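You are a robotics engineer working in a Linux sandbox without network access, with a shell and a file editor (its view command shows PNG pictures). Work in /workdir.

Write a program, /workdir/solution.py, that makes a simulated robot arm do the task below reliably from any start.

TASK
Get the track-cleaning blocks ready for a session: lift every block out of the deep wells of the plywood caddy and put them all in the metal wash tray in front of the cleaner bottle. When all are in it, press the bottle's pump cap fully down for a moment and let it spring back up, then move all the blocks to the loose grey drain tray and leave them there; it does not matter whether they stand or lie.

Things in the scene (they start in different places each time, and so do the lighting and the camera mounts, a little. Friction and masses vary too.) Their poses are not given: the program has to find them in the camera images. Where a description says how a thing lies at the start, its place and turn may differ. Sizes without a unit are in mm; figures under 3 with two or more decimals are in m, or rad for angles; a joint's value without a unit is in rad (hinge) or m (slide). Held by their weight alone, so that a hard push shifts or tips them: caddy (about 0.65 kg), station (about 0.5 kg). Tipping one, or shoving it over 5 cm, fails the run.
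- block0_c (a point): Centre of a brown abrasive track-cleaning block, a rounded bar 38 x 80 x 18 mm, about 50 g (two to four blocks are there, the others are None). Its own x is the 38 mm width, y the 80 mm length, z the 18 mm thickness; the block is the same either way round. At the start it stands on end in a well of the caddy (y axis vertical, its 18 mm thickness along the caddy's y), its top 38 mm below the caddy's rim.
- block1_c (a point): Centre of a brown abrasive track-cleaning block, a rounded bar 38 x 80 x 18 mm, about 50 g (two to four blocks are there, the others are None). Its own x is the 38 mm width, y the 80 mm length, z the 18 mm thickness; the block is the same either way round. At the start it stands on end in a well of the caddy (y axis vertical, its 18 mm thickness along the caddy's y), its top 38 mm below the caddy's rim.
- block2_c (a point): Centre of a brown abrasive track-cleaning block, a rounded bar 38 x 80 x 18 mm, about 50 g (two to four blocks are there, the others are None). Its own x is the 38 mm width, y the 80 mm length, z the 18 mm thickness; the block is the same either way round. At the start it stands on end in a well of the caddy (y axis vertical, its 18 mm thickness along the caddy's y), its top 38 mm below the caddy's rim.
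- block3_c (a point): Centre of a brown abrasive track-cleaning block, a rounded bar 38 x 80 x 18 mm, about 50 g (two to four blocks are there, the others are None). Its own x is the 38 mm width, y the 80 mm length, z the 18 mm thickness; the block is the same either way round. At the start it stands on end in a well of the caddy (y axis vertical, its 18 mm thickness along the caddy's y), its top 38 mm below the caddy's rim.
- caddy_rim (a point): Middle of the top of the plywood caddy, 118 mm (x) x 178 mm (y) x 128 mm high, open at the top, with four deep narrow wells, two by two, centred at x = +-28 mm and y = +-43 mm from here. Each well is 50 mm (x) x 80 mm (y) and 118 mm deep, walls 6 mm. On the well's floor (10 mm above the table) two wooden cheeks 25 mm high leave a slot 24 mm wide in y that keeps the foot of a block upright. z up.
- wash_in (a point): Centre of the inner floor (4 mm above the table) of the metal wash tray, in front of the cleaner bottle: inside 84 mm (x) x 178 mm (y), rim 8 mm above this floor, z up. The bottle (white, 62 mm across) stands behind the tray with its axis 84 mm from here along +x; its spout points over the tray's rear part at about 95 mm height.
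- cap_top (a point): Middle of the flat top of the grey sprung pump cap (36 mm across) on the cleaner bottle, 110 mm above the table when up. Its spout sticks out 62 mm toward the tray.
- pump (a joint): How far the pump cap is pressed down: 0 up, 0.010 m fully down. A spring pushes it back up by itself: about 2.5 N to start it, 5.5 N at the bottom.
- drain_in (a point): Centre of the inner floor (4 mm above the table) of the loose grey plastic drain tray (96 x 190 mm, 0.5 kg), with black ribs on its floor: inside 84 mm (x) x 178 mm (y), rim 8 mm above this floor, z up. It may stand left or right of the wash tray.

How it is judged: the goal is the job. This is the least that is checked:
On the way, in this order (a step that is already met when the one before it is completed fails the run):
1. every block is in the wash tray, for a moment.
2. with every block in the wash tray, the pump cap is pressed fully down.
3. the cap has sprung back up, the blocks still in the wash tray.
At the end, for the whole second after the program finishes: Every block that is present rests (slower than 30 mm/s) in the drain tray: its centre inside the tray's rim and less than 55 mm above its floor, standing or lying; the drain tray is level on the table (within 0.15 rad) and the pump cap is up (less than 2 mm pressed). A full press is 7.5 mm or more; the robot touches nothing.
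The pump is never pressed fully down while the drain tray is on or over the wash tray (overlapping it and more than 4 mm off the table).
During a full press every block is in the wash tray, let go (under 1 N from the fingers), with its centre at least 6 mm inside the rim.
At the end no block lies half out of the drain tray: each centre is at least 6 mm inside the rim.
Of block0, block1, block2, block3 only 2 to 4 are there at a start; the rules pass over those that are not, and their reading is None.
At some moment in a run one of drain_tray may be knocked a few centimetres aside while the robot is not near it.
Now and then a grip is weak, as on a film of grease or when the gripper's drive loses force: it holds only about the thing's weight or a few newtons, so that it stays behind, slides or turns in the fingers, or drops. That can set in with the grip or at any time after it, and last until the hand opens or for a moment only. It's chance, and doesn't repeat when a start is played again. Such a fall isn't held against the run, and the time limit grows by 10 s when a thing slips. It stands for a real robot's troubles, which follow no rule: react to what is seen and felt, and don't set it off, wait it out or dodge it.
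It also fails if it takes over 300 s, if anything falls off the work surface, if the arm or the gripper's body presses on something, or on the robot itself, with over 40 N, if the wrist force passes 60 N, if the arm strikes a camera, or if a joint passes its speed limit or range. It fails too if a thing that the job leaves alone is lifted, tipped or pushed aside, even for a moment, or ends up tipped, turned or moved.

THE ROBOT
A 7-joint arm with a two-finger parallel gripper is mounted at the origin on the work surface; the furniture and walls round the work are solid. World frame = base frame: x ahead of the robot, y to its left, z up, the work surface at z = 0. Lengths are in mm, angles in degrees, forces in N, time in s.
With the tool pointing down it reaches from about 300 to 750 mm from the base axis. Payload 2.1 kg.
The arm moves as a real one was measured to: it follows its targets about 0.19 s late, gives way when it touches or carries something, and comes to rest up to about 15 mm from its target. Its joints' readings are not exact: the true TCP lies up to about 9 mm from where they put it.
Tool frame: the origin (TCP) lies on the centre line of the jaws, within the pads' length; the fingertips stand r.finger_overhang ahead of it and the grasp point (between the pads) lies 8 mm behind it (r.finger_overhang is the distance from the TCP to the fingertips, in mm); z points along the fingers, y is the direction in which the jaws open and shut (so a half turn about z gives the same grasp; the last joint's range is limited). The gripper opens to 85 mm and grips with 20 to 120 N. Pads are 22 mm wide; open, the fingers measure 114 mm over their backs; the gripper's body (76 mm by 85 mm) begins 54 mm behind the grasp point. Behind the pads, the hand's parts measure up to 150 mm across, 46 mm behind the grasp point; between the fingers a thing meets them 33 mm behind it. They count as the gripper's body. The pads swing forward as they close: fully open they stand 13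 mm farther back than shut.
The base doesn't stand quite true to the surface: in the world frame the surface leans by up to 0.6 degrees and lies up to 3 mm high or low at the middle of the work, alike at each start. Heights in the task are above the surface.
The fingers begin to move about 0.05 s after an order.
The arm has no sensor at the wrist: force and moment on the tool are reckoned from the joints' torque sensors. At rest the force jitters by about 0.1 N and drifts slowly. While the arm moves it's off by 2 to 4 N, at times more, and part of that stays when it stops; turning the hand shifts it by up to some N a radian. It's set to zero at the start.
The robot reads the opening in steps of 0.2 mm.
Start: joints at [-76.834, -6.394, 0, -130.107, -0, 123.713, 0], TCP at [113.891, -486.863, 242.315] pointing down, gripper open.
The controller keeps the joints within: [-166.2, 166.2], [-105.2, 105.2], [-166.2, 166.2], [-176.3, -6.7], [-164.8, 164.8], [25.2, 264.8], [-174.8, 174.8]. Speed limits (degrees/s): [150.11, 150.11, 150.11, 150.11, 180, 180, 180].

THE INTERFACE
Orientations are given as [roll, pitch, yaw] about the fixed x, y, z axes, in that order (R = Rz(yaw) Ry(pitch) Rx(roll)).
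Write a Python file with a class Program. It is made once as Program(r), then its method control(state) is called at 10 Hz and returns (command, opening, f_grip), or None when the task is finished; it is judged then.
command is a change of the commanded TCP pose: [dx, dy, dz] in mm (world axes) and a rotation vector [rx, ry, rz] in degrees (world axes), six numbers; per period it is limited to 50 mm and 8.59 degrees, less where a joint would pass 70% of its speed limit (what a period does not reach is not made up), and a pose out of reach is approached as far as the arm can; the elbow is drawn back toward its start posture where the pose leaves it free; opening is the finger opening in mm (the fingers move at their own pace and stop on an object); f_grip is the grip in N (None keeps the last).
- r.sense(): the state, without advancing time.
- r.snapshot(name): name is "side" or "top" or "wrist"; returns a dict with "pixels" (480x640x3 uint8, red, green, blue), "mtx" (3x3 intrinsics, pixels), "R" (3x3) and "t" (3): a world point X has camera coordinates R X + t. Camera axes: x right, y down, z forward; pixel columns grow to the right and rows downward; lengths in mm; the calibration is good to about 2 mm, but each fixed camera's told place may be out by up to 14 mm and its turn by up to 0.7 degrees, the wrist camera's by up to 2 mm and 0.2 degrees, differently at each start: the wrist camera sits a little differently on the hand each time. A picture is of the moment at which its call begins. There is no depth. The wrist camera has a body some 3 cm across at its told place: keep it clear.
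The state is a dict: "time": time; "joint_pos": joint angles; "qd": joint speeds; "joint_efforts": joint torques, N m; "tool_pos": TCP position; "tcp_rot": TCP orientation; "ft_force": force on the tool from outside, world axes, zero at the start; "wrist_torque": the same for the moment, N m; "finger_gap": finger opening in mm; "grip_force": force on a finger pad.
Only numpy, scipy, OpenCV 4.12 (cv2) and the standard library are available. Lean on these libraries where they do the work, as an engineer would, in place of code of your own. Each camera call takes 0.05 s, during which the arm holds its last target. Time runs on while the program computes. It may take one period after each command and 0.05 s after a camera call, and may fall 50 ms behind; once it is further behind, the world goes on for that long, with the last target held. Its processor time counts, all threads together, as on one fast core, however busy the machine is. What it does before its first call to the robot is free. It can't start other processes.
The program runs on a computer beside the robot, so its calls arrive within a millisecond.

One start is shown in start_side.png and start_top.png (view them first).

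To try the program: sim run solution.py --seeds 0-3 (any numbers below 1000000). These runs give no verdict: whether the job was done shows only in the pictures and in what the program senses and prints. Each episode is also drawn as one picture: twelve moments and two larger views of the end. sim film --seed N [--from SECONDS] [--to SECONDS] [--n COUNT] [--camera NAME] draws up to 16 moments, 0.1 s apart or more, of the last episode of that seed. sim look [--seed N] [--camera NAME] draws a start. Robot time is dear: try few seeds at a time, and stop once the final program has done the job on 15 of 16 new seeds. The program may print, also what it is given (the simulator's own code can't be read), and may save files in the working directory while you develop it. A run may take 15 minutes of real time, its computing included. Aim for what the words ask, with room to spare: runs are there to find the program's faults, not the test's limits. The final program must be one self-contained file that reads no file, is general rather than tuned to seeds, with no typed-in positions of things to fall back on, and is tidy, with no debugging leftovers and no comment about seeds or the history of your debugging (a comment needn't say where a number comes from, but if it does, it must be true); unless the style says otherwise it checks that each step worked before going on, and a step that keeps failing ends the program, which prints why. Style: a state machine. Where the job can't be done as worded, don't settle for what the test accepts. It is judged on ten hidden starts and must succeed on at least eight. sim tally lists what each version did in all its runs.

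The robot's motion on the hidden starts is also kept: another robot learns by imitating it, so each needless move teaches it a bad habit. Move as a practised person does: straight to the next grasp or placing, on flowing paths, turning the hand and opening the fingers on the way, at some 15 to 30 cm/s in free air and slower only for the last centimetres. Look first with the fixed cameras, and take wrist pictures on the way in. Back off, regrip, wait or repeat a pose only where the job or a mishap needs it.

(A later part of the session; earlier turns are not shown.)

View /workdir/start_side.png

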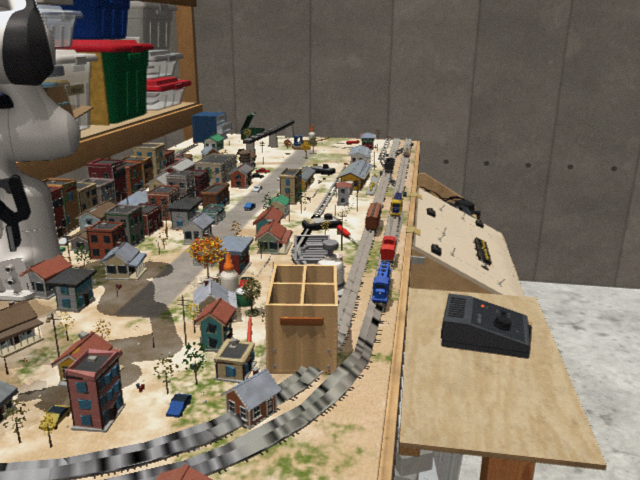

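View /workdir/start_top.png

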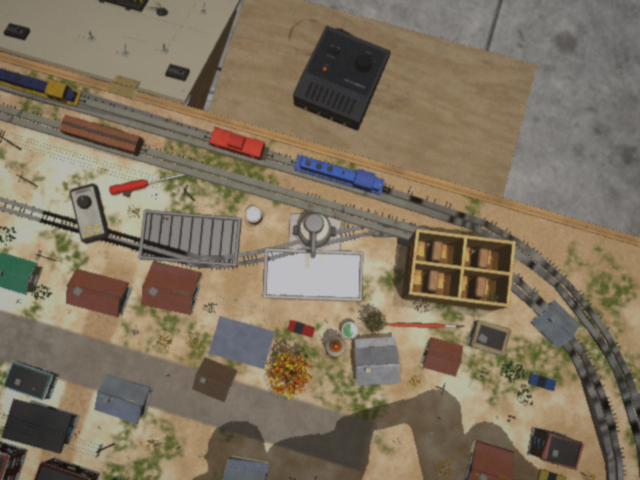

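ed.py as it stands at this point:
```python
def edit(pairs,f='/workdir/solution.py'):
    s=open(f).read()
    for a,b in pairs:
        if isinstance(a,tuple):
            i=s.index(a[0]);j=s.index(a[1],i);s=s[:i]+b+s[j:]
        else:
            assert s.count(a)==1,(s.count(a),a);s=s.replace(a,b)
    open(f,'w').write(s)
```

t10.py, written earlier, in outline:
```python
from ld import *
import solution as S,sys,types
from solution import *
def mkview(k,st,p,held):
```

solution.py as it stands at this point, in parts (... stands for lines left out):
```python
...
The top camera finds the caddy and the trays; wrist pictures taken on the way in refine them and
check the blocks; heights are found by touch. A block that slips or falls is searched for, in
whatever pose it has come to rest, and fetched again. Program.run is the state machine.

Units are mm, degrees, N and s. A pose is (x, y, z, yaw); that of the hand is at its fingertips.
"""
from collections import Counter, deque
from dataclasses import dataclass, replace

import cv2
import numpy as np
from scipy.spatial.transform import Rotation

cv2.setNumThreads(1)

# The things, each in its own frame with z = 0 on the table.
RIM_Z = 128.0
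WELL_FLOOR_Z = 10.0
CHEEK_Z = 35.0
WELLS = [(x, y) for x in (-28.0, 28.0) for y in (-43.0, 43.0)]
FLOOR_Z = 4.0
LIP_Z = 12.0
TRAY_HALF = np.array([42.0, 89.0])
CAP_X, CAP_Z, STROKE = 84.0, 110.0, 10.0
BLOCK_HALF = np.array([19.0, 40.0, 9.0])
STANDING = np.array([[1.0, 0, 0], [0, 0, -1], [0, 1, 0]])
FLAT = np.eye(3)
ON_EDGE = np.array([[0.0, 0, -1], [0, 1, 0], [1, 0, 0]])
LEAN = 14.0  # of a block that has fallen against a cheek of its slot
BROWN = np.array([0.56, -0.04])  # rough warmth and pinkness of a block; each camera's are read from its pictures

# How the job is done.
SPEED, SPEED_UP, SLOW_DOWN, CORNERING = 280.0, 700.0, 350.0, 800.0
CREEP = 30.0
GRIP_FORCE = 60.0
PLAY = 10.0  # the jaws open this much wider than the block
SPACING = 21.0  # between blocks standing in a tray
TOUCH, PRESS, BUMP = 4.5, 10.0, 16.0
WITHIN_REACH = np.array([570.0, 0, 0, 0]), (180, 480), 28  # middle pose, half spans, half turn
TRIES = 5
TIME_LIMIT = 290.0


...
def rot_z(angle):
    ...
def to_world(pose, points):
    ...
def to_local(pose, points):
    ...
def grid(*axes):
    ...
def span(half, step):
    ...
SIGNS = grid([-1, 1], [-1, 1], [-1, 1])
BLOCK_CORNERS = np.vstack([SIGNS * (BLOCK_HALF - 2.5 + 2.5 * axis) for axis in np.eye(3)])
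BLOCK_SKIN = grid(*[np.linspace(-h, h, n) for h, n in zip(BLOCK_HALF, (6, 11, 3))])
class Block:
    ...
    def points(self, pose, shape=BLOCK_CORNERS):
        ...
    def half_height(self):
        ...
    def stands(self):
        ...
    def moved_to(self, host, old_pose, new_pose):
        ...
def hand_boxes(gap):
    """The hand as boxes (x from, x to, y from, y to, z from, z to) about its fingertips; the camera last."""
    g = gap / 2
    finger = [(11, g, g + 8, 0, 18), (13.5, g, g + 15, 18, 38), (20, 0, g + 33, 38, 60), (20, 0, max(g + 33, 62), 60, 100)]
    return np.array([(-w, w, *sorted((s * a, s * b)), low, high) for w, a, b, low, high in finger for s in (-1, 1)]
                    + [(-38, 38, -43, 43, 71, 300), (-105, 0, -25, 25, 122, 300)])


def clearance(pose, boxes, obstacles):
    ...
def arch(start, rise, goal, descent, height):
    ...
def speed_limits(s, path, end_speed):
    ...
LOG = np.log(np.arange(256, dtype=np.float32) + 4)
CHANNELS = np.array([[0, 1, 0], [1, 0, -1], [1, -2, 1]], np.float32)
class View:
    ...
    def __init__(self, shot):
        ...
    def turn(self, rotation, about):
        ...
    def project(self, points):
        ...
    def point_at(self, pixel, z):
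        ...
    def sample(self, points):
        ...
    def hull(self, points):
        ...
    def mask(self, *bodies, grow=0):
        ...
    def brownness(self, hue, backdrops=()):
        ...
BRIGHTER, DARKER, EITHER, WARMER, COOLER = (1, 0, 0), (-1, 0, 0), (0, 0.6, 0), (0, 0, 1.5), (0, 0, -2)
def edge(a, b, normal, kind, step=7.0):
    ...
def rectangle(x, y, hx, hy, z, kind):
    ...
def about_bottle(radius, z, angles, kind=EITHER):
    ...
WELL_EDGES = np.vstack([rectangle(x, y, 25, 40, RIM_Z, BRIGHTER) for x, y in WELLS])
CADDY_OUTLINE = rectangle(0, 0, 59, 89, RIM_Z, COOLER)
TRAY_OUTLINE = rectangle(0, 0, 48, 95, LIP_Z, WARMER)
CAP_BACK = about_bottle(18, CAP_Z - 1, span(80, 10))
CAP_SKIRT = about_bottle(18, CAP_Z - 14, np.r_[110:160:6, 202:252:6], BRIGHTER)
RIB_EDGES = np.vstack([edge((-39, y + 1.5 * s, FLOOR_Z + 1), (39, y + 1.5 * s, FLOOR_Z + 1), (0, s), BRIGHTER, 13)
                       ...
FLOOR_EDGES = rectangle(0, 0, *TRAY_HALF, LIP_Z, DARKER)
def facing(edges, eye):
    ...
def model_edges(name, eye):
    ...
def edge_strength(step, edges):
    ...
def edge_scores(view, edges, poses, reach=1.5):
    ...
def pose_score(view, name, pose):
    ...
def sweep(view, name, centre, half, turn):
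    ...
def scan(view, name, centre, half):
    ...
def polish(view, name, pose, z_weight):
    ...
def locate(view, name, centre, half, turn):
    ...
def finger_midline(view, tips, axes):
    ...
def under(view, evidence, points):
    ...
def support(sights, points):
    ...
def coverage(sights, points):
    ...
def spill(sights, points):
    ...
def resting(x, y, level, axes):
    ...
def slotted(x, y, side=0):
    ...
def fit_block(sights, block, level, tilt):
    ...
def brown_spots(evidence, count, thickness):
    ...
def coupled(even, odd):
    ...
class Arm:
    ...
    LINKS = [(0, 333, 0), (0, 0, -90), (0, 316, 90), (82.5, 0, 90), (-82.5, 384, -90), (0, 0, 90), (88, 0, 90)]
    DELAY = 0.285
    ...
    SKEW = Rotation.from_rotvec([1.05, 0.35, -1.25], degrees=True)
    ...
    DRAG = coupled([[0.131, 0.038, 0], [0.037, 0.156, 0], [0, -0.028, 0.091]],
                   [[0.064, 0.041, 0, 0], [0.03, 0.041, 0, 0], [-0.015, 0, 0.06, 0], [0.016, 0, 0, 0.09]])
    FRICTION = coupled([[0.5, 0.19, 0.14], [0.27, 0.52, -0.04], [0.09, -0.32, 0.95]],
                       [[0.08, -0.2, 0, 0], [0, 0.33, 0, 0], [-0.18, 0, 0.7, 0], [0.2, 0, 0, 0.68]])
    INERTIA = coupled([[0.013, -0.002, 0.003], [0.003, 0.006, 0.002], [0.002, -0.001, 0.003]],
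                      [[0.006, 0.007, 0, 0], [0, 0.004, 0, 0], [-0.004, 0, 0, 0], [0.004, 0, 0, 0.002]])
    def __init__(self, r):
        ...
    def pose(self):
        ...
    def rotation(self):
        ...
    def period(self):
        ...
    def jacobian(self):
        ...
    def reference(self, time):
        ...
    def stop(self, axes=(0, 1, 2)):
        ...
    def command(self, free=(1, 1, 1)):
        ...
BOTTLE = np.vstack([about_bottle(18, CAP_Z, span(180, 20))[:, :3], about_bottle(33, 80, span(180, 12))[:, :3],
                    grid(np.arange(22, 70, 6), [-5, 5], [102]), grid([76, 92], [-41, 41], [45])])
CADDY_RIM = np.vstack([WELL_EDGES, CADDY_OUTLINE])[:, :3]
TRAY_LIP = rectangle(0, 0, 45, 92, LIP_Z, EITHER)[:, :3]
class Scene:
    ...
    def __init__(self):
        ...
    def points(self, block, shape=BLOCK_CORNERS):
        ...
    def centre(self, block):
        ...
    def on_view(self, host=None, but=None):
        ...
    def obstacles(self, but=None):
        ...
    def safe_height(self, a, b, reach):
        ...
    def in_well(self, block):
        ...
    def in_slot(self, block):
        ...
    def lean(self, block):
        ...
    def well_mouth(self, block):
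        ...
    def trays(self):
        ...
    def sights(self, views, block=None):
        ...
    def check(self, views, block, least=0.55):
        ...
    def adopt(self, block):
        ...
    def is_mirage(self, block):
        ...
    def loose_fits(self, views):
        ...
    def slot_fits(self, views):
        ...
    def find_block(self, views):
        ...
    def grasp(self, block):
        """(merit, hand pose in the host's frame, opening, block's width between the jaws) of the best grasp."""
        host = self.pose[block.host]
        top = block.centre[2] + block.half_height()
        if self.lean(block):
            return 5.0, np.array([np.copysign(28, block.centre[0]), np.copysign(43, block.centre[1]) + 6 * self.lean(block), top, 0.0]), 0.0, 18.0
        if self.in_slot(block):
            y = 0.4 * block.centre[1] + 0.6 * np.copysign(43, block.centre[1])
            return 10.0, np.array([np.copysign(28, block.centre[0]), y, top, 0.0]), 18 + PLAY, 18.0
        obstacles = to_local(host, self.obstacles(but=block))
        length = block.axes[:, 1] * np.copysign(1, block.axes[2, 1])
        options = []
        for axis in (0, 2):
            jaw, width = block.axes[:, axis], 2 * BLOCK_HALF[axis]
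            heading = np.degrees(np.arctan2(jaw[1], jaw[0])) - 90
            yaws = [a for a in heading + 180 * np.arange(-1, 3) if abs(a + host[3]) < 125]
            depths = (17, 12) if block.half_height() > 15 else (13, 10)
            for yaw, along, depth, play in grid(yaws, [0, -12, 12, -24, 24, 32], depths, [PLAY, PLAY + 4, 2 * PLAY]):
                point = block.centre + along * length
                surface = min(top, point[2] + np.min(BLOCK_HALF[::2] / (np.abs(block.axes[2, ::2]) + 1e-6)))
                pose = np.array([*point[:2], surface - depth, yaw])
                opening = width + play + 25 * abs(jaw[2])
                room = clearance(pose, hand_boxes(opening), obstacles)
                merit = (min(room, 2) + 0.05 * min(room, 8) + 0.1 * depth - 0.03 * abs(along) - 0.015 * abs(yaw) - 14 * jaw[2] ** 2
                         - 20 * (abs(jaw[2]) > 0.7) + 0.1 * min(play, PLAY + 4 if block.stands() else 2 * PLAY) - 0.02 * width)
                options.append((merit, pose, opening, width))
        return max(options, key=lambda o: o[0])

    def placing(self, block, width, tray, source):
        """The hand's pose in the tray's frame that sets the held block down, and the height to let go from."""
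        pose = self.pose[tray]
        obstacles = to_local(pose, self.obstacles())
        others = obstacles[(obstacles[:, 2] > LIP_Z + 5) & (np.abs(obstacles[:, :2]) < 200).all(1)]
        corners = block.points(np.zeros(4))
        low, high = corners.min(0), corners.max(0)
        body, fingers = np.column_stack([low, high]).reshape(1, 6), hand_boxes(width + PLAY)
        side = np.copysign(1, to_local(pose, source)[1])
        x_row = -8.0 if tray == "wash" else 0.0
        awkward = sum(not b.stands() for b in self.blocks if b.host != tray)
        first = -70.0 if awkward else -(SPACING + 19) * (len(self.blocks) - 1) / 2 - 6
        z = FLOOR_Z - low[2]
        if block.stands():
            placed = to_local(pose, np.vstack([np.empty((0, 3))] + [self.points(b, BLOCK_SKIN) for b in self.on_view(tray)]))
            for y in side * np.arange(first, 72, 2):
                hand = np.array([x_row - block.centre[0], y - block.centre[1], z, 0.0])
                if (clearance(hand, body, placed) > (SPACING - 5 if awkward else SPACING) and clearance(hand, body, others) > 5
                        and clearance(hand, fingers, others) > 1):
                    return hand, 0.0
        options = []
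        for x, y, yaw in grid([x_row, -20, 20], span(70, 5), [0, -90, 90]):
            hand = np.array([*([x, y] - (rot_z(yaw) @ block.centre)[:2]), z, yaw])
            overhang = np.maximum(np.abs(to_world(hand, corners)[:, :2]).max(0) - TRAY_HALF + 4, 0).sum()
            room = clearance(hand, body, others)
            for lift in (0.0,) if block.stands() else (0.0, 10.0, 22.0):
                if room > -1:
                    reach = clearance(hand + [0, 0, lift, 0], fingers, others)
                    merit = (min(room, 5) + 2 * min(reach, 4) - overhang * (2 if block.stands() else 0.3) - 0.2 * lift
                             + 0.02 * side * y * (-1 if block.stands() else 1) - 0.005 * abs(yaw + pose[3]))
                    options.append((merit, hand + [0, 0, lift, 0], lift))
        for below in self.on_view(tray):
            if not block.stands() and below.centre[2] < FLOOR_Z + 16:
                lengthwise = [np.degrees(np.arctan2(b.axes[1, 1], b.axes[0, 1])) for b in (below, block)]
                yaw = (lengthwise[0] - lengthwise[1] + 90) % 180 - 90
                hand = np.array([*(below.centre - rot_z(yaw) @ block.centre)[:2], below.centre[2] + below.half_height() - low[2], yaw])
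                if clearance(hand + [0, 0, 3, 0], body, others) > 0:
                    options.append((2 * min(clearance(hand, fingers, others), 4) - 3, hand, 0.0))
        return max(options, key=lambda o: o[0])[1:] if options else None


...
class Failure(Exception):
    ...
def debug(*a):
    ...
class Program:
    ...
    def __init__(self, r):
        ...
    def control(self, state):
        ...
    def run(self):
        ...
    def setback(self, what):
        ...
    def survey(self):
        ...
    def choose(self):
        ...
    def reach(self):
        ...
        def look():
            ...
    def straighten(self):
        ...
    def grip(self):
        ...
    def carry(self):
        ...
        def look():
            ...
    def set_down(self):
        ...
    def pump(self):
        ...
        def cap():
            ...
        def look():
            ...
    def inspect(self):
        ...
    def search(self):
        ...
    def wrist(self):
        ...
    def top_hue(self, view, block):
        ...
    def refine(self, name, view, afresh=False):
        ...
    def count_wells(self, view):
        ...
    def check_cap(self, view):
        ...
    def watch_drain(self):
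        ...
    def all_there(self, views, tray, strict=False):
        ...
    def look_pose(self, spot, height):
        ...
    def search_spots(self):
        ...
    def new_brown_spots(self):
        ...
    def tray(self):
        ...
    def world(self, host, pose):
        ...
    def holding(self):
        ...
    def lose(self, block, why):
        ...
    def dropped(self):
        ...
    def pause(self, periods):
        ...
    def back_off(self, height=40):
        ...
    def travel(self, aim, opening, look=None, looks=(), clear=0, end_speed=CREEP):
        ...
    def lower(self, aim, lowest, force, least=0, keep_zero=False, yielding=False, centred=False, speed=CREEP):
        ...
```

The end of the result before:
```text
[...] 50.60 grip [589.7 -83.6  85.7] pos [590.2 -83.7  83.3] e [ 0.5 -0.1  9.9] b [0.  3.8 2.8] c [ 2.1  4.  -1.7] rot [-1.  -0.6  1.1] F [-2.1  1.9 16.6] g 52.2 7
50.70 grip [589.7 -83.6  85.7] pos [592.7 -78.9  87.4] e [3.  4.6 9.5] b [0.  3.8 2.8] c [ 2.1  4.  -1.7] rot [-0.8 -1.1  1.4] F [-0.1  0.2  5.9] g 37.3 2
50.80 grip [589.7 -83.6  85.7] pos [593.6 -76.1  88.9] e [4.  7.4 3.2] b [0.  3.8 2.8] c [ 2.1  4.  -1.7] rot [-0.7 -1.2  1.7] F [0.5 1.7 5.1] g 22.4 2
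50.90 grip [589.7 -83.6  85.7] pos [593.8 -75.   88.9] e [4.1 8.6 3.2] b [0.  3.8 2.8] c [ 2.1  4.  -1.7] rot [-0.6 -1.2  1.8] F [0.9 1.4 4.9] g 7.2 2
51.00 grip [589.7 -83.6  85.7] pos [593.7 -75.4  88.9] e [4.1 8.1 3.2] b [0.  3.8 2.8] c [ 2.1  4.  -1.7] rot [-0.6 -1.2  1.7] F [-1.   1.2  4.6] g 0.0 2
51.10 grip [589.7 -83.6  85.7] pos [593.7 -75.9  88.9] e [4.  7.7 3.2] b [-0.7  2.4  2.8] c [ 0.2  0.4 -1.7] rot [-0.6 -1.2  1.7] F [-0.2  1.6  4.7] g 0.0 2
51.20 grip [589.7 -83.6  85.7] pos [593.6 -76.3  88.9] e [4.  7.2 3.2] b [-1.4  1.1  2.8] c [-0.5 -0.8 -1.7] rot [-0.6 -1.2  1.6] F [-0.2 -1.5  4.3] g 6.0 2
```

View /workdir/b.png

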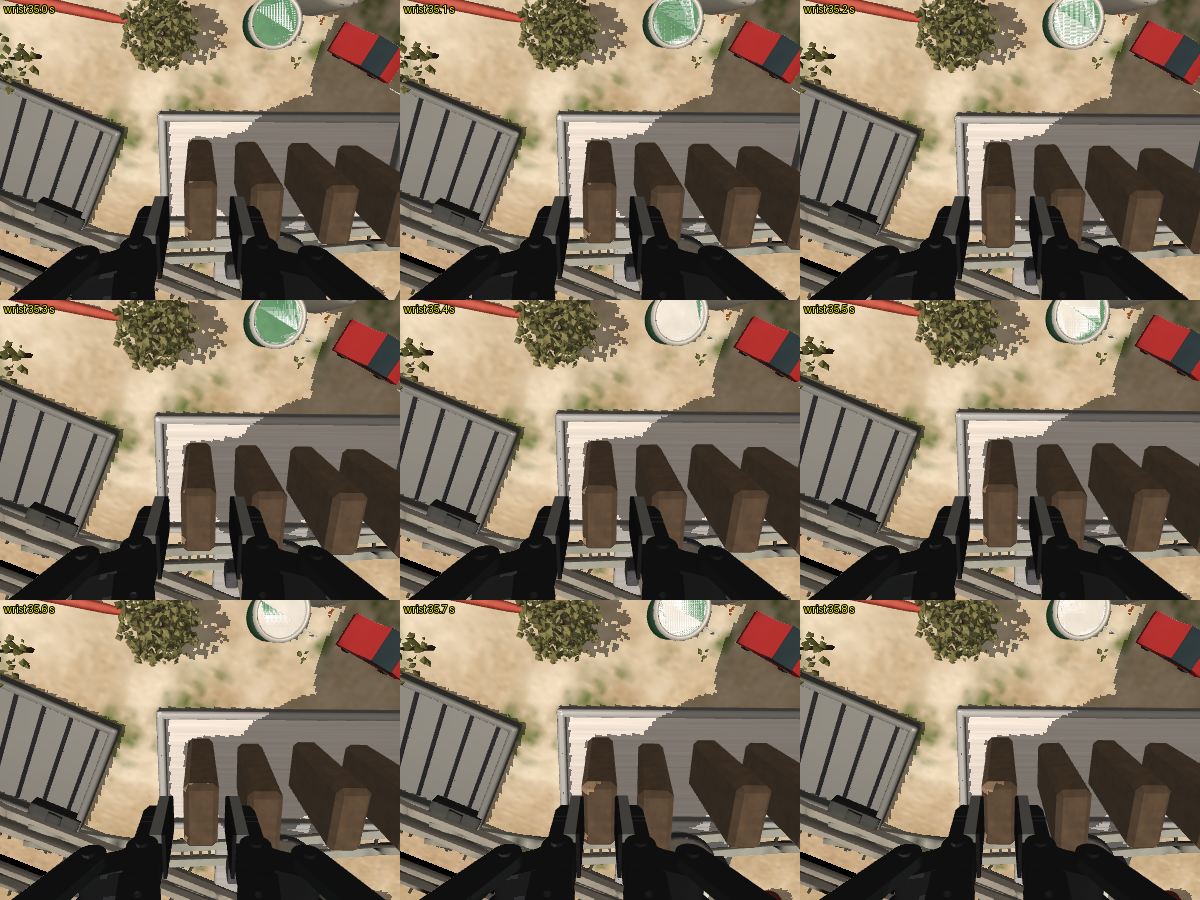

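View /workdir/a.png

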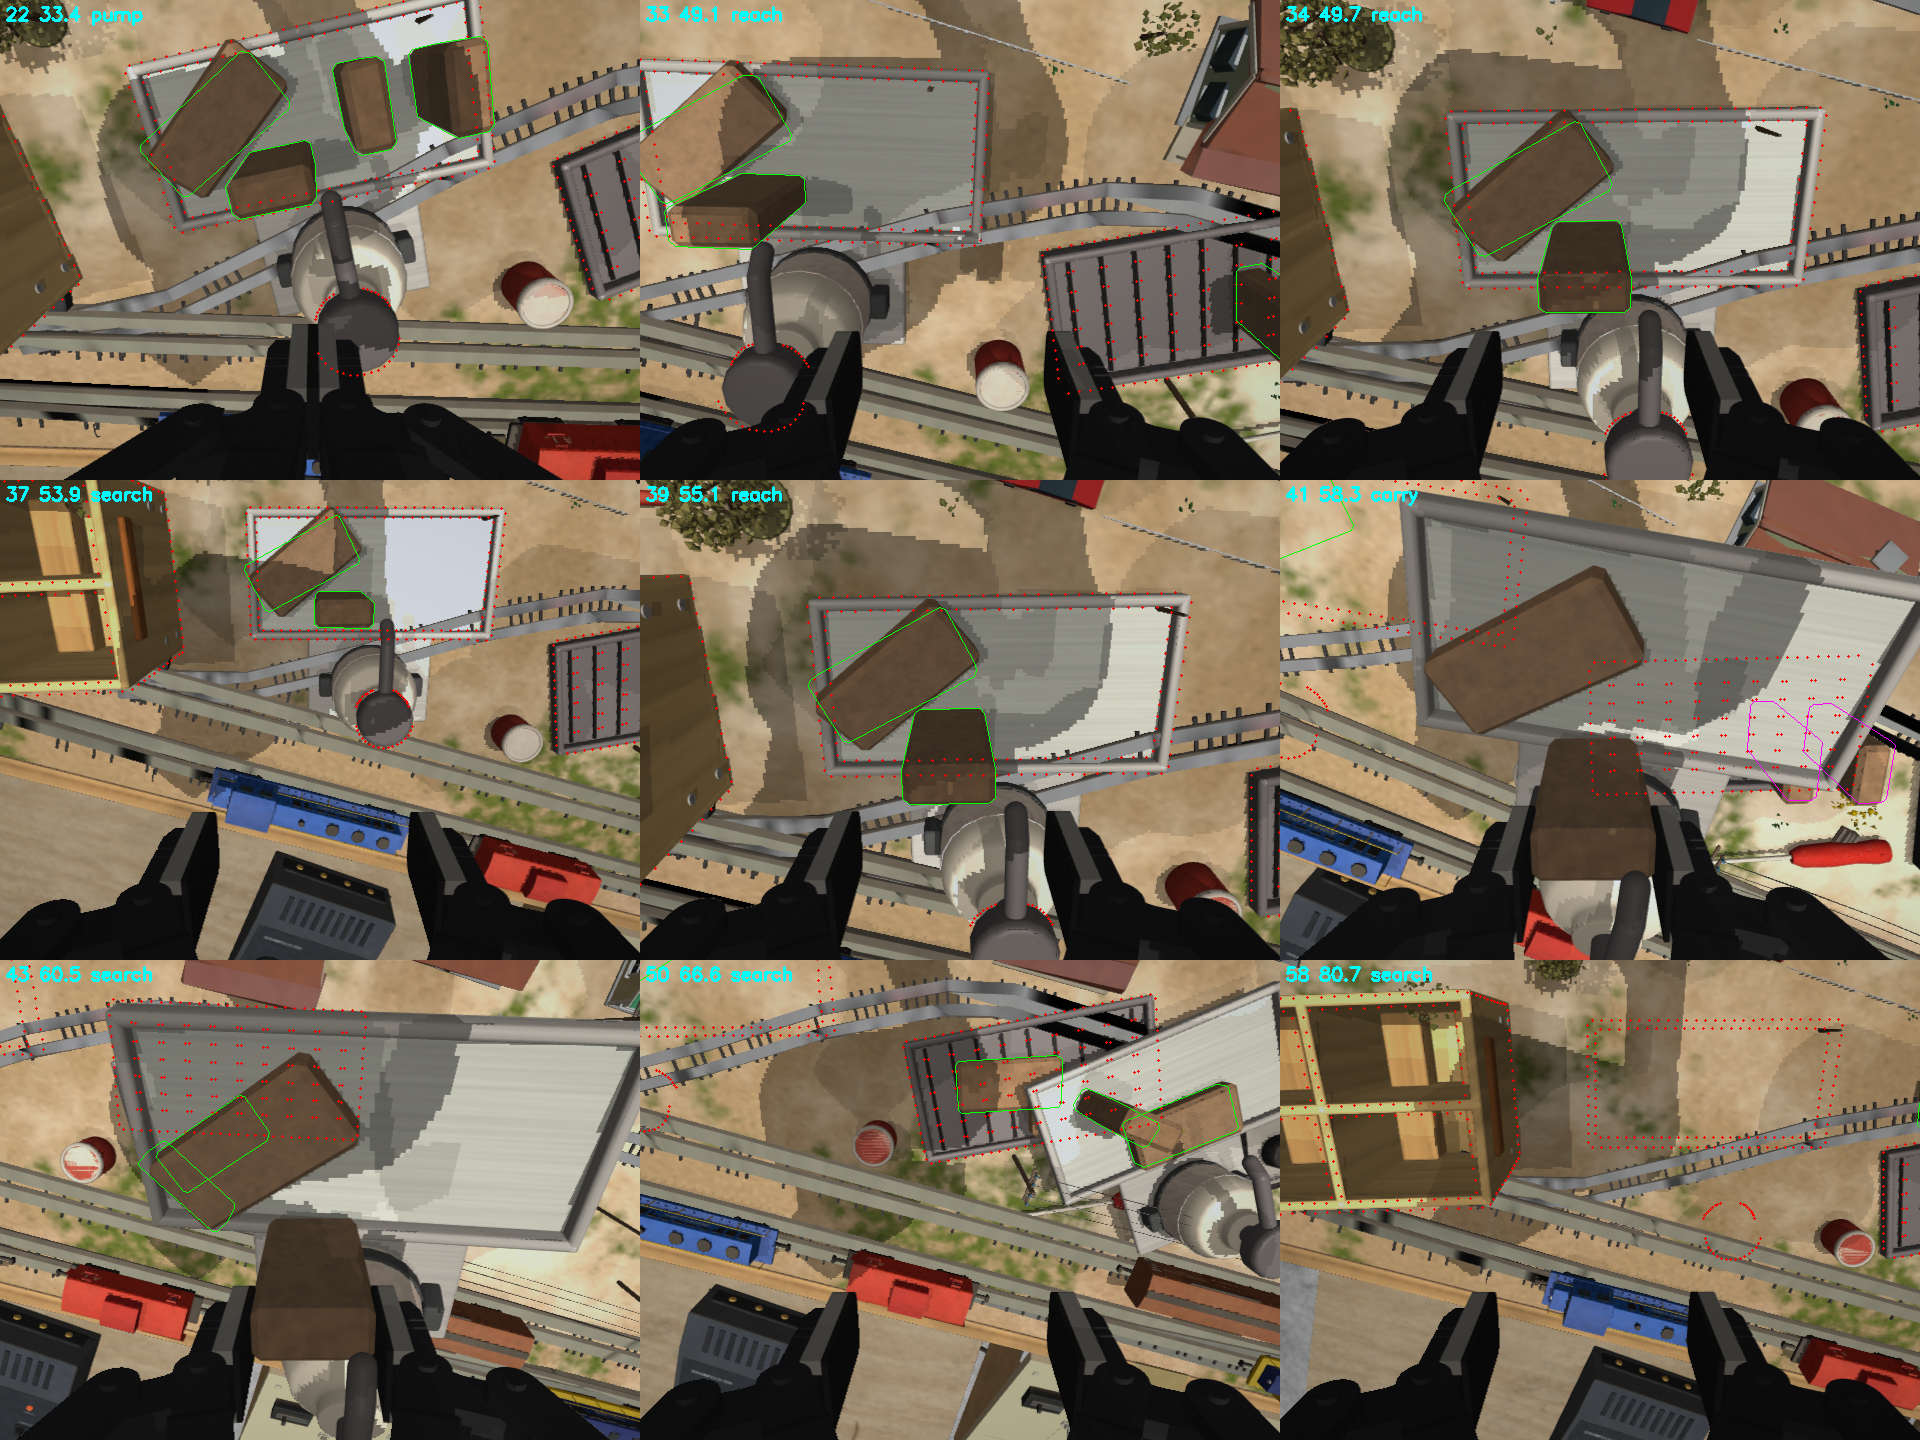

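```bash
cd /workdir && cat > e31.py <<'E'
from ed import edit
edit([
("SPACING = 21.0  # between blocks standing in a tray","SPACING = {\"wash\": 26.0, \"drain\": 21.0}  # between blocks that stand in a row"),
(("    finger = [(11, g, g + 8","    return np.array([(-w"),'''    finger = [(11, g, g + 8, 0, 5), (13.5, g, g + 14.5, 5, 38), (20, 0, g + 33, 38, 60), (20, 0, max(g + 33, 62), 60, 100)]
'''),
(("            depths = (17, 12) if","        return max(options, key=lambda o: o[0])\n"),'''            depths = (16, 11, 7) if block.half_height() > 15 else (13, 10)
            for play in (PLAY - 2, PLAY, PLAY + 4) if block.stands() else (PLAY - 2, PLAY + 2, 2 * PLAY):
                opening = width + play + 25 * abs(jaw[2])
                boxes = np.vstack([hand_boxes(opening), [-13.5, 13.5, -opening / 2, opening / 2, 0, 38]])  # as it shuts
                for yaw, along, depth in grid(yaws, [0] if block.stands() else [0, -12, 12, -24, 24, 32], depths):
                    point = block.centre + along * length
                    surface = min(top, point[2] + np.min(BLOCK_HALF[::2] / (np.abs(block.axes[2, ::2]) + 1e-6)))
                    pose = np.array([*point[:2], surface - depth, yaw])
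                    room = clearance(pose, boxes, obstacles)
                    merit = (min(room, play / 2, 5) + 0.05 * min(room, 8) + 0.1 * depth + 0.05 * play - 0.02 * width
                             - 0.03 * abs(along) - 0.015 * abs(yaw) - 14 * jaw[2] ** 2 - 20 * (abs(jaw[2]) > 0.7))
                    options.append((merit, pose, opening, width))
'''),
("                    point = block.centre + along * length\n","                    point = block.centre + along * length + aside * block.axes[:, 2 - axis]\n"),
("for yaw, along, depth in grid(yaws, [0] if block.stands() else [0, -12, 12, -24, 24, 32], depths):","for yaw, (along, aside), depth in product(yaws, spots, depths):"),
("            depths = (16, 11, 7) if","            spots = [(0, 0), (0, -8), (0, 8)] if block.stands() and axis else [(0, 0)]\n            spots += [(along, 0) for along in (-12, 12, -24, 24, 32) if abs(length[2]) < 0.995]\n            depths = (16, 11, 7) if"),
("- 0.03 * abs(along) - 0.015","- 0.03 * abs(along) - 0.1 * abs(aside) - 0.015"),
("from dataclasses import dataclass, replace\n","from dataclasses import dataclass, replace\nfrom itertools import product\n"),
(("        awkward = sum(not b.stands()","        options = []\n        for x, y, yaw"),'''        z = FLOOR_Z - low[2]
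        if tray == "wash" and block.stands():
            fingers[:, 4:] -= 6  # the block will be gripped deeper when it is fetched again
        if block.stands():
            placed = to_local(pose, np.vstack([np.empty((0, 3))] + [self.points(b, BLOCK_SKIN) for b in self.on_view(tray)]))
            for y in side * self.row(tray):
                hand = np.array([x_row - block.centre[0], y - block.centre[1], z, 0.0])
                if (clearance(hand, body, placed) > SPACING[tray] and clearance(hand, body, others) > 5
                        and clearance(hand, fingers, others) > 1):
                    return hand, 0.0
'''),
("    def placing(self, block",'''    def row(self, tray):
        """Places along a tray for a standing block, best first; the far end is negative."""
        places, count = np.arange(-70.0, 72), len(self.blocks)
        if any(not b.stands() for b in self.blocks if b.host != tray):
            return places
        if tray == "wash":
            return places[places >= -(SPACING[tray] + 19) * (count - 1) / 2 - 2]
        # From the middle outward, so that a block toppled by a knock on the tray is likely to stay in it.
        return places[np.argsort(np.abs(places + (19 if count == 4 else 1)), kind="stable")]

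    def placing(self, block'''),
("+ 2 * min(reach, 4) - overhang","+ 2 * min(reach, 6) - overhang"),
("options.append((2 * min(clearance(hand, fingers, others), 4) - 3, hand, 0.0))","options.append((2 * min(clearance(hand, fingers, others), 6) - 3, hand, 0.0))"),
])
E
python3 e31.py; sed -n '/    def grasp/,/the state machine/p' solution.py
cat > t12.py <<'E'
from t10 import *
import time
for k,t in eval(sys.argv[1]):
    L,P=load(k);i=int(np.argmin([abs(p[1]['time']-t) for p in P]))
    n,st,p,pose,nm,bl,hue=P[i];sc=scene(pose,bl,hue)
    for b in sc.on_view():
        t0=time.time();g=sc.grasp(b);print(k,b.host,b.centre,b.axes[2],'->','%.1f'%g[0],g[1],g[2:],'%.3f'%(time.time()-t0))
E
export OMP_NUM_THREADS=1 OPENBLAS_NUM_THREADS=1; python3 t12.py "[(34,33.4),(34,49.1),(35,32.),(26,10.),(28,22.),(32,24.)]"
```

```text
    def grasp(self, block):
        """(merit, hand pose in the host's frame, opening, block's width between the jaws) of the best grasp."""
        host = self.pose[block.host]
        top = block.centre[2] + block.half_height()
        if self.lean(block):
            return 5.0, np.array([np.copysign(28, block.centre[0]), np.copysign(43, block.centre[1]) + 6 * self.lean(block), top, 0.0]), 0.0, 18.0
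        if self.in_slot(block):
            y = 0.4 * block.centre[1] + 0.6 * np.copysign(43, block.centre[1])
            return 10.0, np.array([np.copysign(28, block.centre[0]), y, top, 0.0]), 18 + PLAY, 18.0
        obstacles = to_local(host, self.obstacles(but=block))
        length = block.axes[:, 1] * np.copysign(1, block.axes[2, 1])
        options = []
        for axis in (0, 2):
            jaw, width = block.axes[:, axis], 2 * BLOCK_HALF[axis]
            heading = np.degrees(np.arctan2(jaw[1], jaw[0])) - 90
            yaws = [a for a in heading + 180 * np.arange(-1, 3) if abs(a + host[3]) < 125]
            spots = [(0, 0), (0, -8), (0, 8)] if block.stands() and axis else [(0, 0)]
            spots += [(along, 0) for along in (-12, 12, -24, 24, 32) if abs(length[2]) < 0.995]
            depths = (16, 11, 7) if block.half_height() > 15 else (13, 10)
            for play in (PLAY - 2, PLAY, PLAY + 4) if block.stands() else (PLAY - 2, PLAY + 2, 2 * PLAY):
                opening = width + play + 25 * abs(jaw[2])
                boxes = np.vstack([hand_boxes(opening), [-13.5, 13.5, -opening / 2, opening / 2, 0, 38]])  # as it shuts
                for yaw, (along, aside), depth in product(yaws, spots, depths):
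                    point = block.centre + along * length + aside * block.axes[:, 2 - axis]
                    surface = min(top, point[2] + np.min(BLOCK_HALF[::2] / (np.abs(block.axes[2, ::2]) + 1e-6)))
                    pose = np.array([*point[:2], surface - depth, yaw])
                    room = clearance(pose, boxes, obstacles)
                    merit = (min(room, play / 2, 5) + 0.05 * min(room, 8) + 0.1 * depth + 0.05 * play - 0.02 * width
                             - 0.03 * abs(along) - 0.1 * abs(aside) - 0.015 * abs(yaw) - 14 * jaw[2] ** 2 - 20 * (abs(jaw[2]) > 0.7))
                    options.append((merit, pose, opening, width))
        return max(options, key=lambda o: o[0])

    def row(self, tray):
        """Places along a tray for a standing block, best first; the far end is negative."""
        places, count = np.arange(-70.0, 72), len(self.blocks)
        if any(not b.stands() for b in self.blocks if b.host != tray):
            return places
        if tray == "wash":
            return places[places >= -(SPACING[tray] + 19) * (count - 1) / 2 - 2]
        # From the middle outward, so that a block toppled by a knock on the tray is likely to stay in it.
        return places[np.argsort(np.abs(places + (19 if count == 4 else 1)), kind="stable")]

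    def placing(self, block, width, tray, source):
        """The hand's pose in the tray's frame that sets the held block down, and the height to let go from."""
        pose = self.pose[tray]
        obstacles = to_local(pose, self.obstacles())
        others = obstacles[(obstacles[:, 2] > LIP_Z + 5) & (np.abs(obstacles[:, :2]) < 200).all(1)]
        corners = block.points(np.zeros(4))
        low, high = corners.min(0), corners.max(0)
        body, fingers = np.column_stack([low, high]).reshape(1, 6), hand_boxes(width + PLAY)
        side = np.copysign(1, to_local(pose, source)[1])
        x_row = -8.0 if tray == "wash" else 0.0
        z = FLOOR_Z - low[2]
        if tray == "wash" and block.stands():
            fingers[:, 4:] -= 6  # the block will be gripped deeper when it is fetched again
        if block.stands():
            placed = to_local(pose, np.vstack([np.empty((0, 3))] + [self.points(b, BLOCK_SKIN) for b in self.on_view(tray)]))
            for y in side * self.row(tray):
                hand = np.array([x_row - block.centre[0], y - block.centre[1], z, 0.0])
                if (clearance(hand, body, placed) > SPACING[tray] and clearance(hand, body, others) > 5
                        and clearance(hand, fingers, others) > 1):
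                    return hand, 0.0
        options = []
        for x, y, yaw in grid([x_row, -20, 20], span(70, 5), [0, -90, 90]):
            hand = np.array([*([x, y] - (rot_z(yaw) @ block.centre)[:2]), z, yaw])
            overhang = np.maximum(np.abs(to_world(hand, corners)[:, :2]).max(0) - TRAY_HALF + 4, 0).sum()
            room = clearance(hand, body, others)
            for lift in (0.0,) if block.stands() else (0.0, 10.0, 22.0):
                if room > -1:
                    reach = clearance(hand + [0, 0, lift, 0], fingers, others)
                    merit = (min(room, 5) + 2 * min(reach, 6) - overhang * (2 if block.stands() else 0.3) - 0.2 * lift
                             + 0.02 * side * y * (-1 if block.stands() else 1) - 0.005 * abs(yaw + pose[3]))
                    options.append((merit, hand + [0, 0, lift, 0], lift))
        for below in self.on_view(tray):
            if not block.stands() and below.centre[2] < FLOOR_Z + 16:
                lengthwise = [np.degrees(np.arctan2(b.axes[1, 1], b.axes[0, 1])) for b in (below, block)]
                yaw = (lengthwise[0] - lengthwise[1] + 90) % 180 - 90
                hand = np.array([*(below.centre - rot_z(yaw) @ block.centre)[:2], below.centre[2] + below.half_height() - low[2], yaw])
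                if clearance(hand + [0, 0, 3, 0], body, others) > 0:
                    options.append((2 * min(clearance(hand, fingers, others), 6) - 3, hand, 0.0))
        return max(options, key=lambda o: o[0])[1:] if options else None


# ---------------------------------------------------------------- the state machine
34 wash [ 19.91 -24.58  44.  ] [0. 1. 0.] -> 4.1 [ 19.88 -32.58  77.    89.8 ] (np.float64(32.0), np.float64(18.0)) 0.083
34 wash [-5.41 65.24 44.  ] [0. 1. 0.] -> 5.9 [-5.41 65.24 68.    0.01] (np.float64(26.0), np.float64(18.0)) 0.071
34 wash [-6.54 24.21 44.  ] [0. 1. 0.] -> 5.8 [-6.54 24.21 68.    0.01] (np.float64(26.0), np.float64(18.0)) 0.068
34 wash [ -5.48 -56.25  11.  ] [0. 0. 1.] -> -3.6 [  5.71 -77.48  10.   -62.2 ] (np.float64(58.0), np.float64(38.0)) 0.209
34 wash [ 19.91 -24.58  44.  ] [0. 1. 0.] -> 4.1 [ 19.88 -32.58  77.    89.8 ] (np.float64(32.0), np.float64(18.0)) 0.037
34 drain [ 3.22 67.51 44.  ] [0. 1. 0.] -> 5.9 [ 3.22 67.51 68.    0.07] (np.float64(26.0), np.float64(18.0)) 0.027
34 drain [ 0.46 26.55 44.  ] [0. 1. 0.] -> 5.9 [ 0.46 26.55 68.    0.17] (np.float64(26.0), np.float64(18.0)) 0.030
34 wash [ -7.48 -55.25  11.  ] [0. 0. 1.] -> -3.6 [  3.71 -76.48  10.   -62.2 ] (np.float64(58.0), np.float64(38.0)) 0.079
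35 wash [ -7.52 -65.05  44.  ] [0. 1. 0.] -> 5.6 [ -7.52 -65.05  68.   -89.56] (np.float64(52.0), np.float64(38.0)) 0.032
35 wash [-6.46 14.11 44.  ] [0. 1. 0.] -> 5.3 [-6.46 14.11 68.    0.06] (np.float64(26.0), np.float64(18.0)) 0.024
35 wash [ -6.58 -27.16  44.  ] [0. 1. 0.] -> 5.1 [ -6.58 -27.16  73.   -89.84] (np.float64(52.0), np.float64(38.0)) 0.029
35 wash [-7.54 54.15 44.  ] [0. 1. 0.] -> 5.6 [ -7.54  54.15  68.   -89.93] (np.float64(52.0), np.float64(38.0)) 0.030
26 table [656.45   2.77  11.  ] [0. 0. 1.] -> 1.1 [676.23  16.36  10.    34.5 ] (np.float64(58.0), np.float64(38.0)) 0.051
26 caddy [ 29. -44.  50.] [0. 1. 0.] -> 10.0 [ 28.  -43.4  90.    0. ] (28.0, 18.0) 0.000
26 caddy [28.  43.5 50. ] [0. 1. 0.] -> 10.0 [28.  43.2 90.   0. ] (28.0, 18.0) 0.000
28 wash [-3.67 48.64 44.  ] [0. 1. 0.] -> 7.2 [-3.67 48.64 68.    0.08] (np.float64(32.0), np.float64(18.0)) 0.028
28 caddy [ 27. -43.  50.] [0. 1. 0.] -> 10.0 [ 28. -43.  90.   0.] (28.0, 18.0) 0.000
28 table [478.32 -52.04  21.  ] [1. 0. 0.] -> 7.4 [478.32 -52.04  24.    16.  ] (np.float64(38.0), np.float64(18.0)) 0.074
32 wash [-4.44 24.51 44.  ] [0. 1. 0.] -> 7.3 [-4.44 24.51 68.    0.08] (np.float64(32.0), np.float64(18.0)) 0.021
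32 table [486.17 -60.1   21.  ] [1. 0. 0.] -> 7.6 [486.17 -60.1   24.     4.  ] (np.float64(38.0), np.float64(18.0)) 0.070
```

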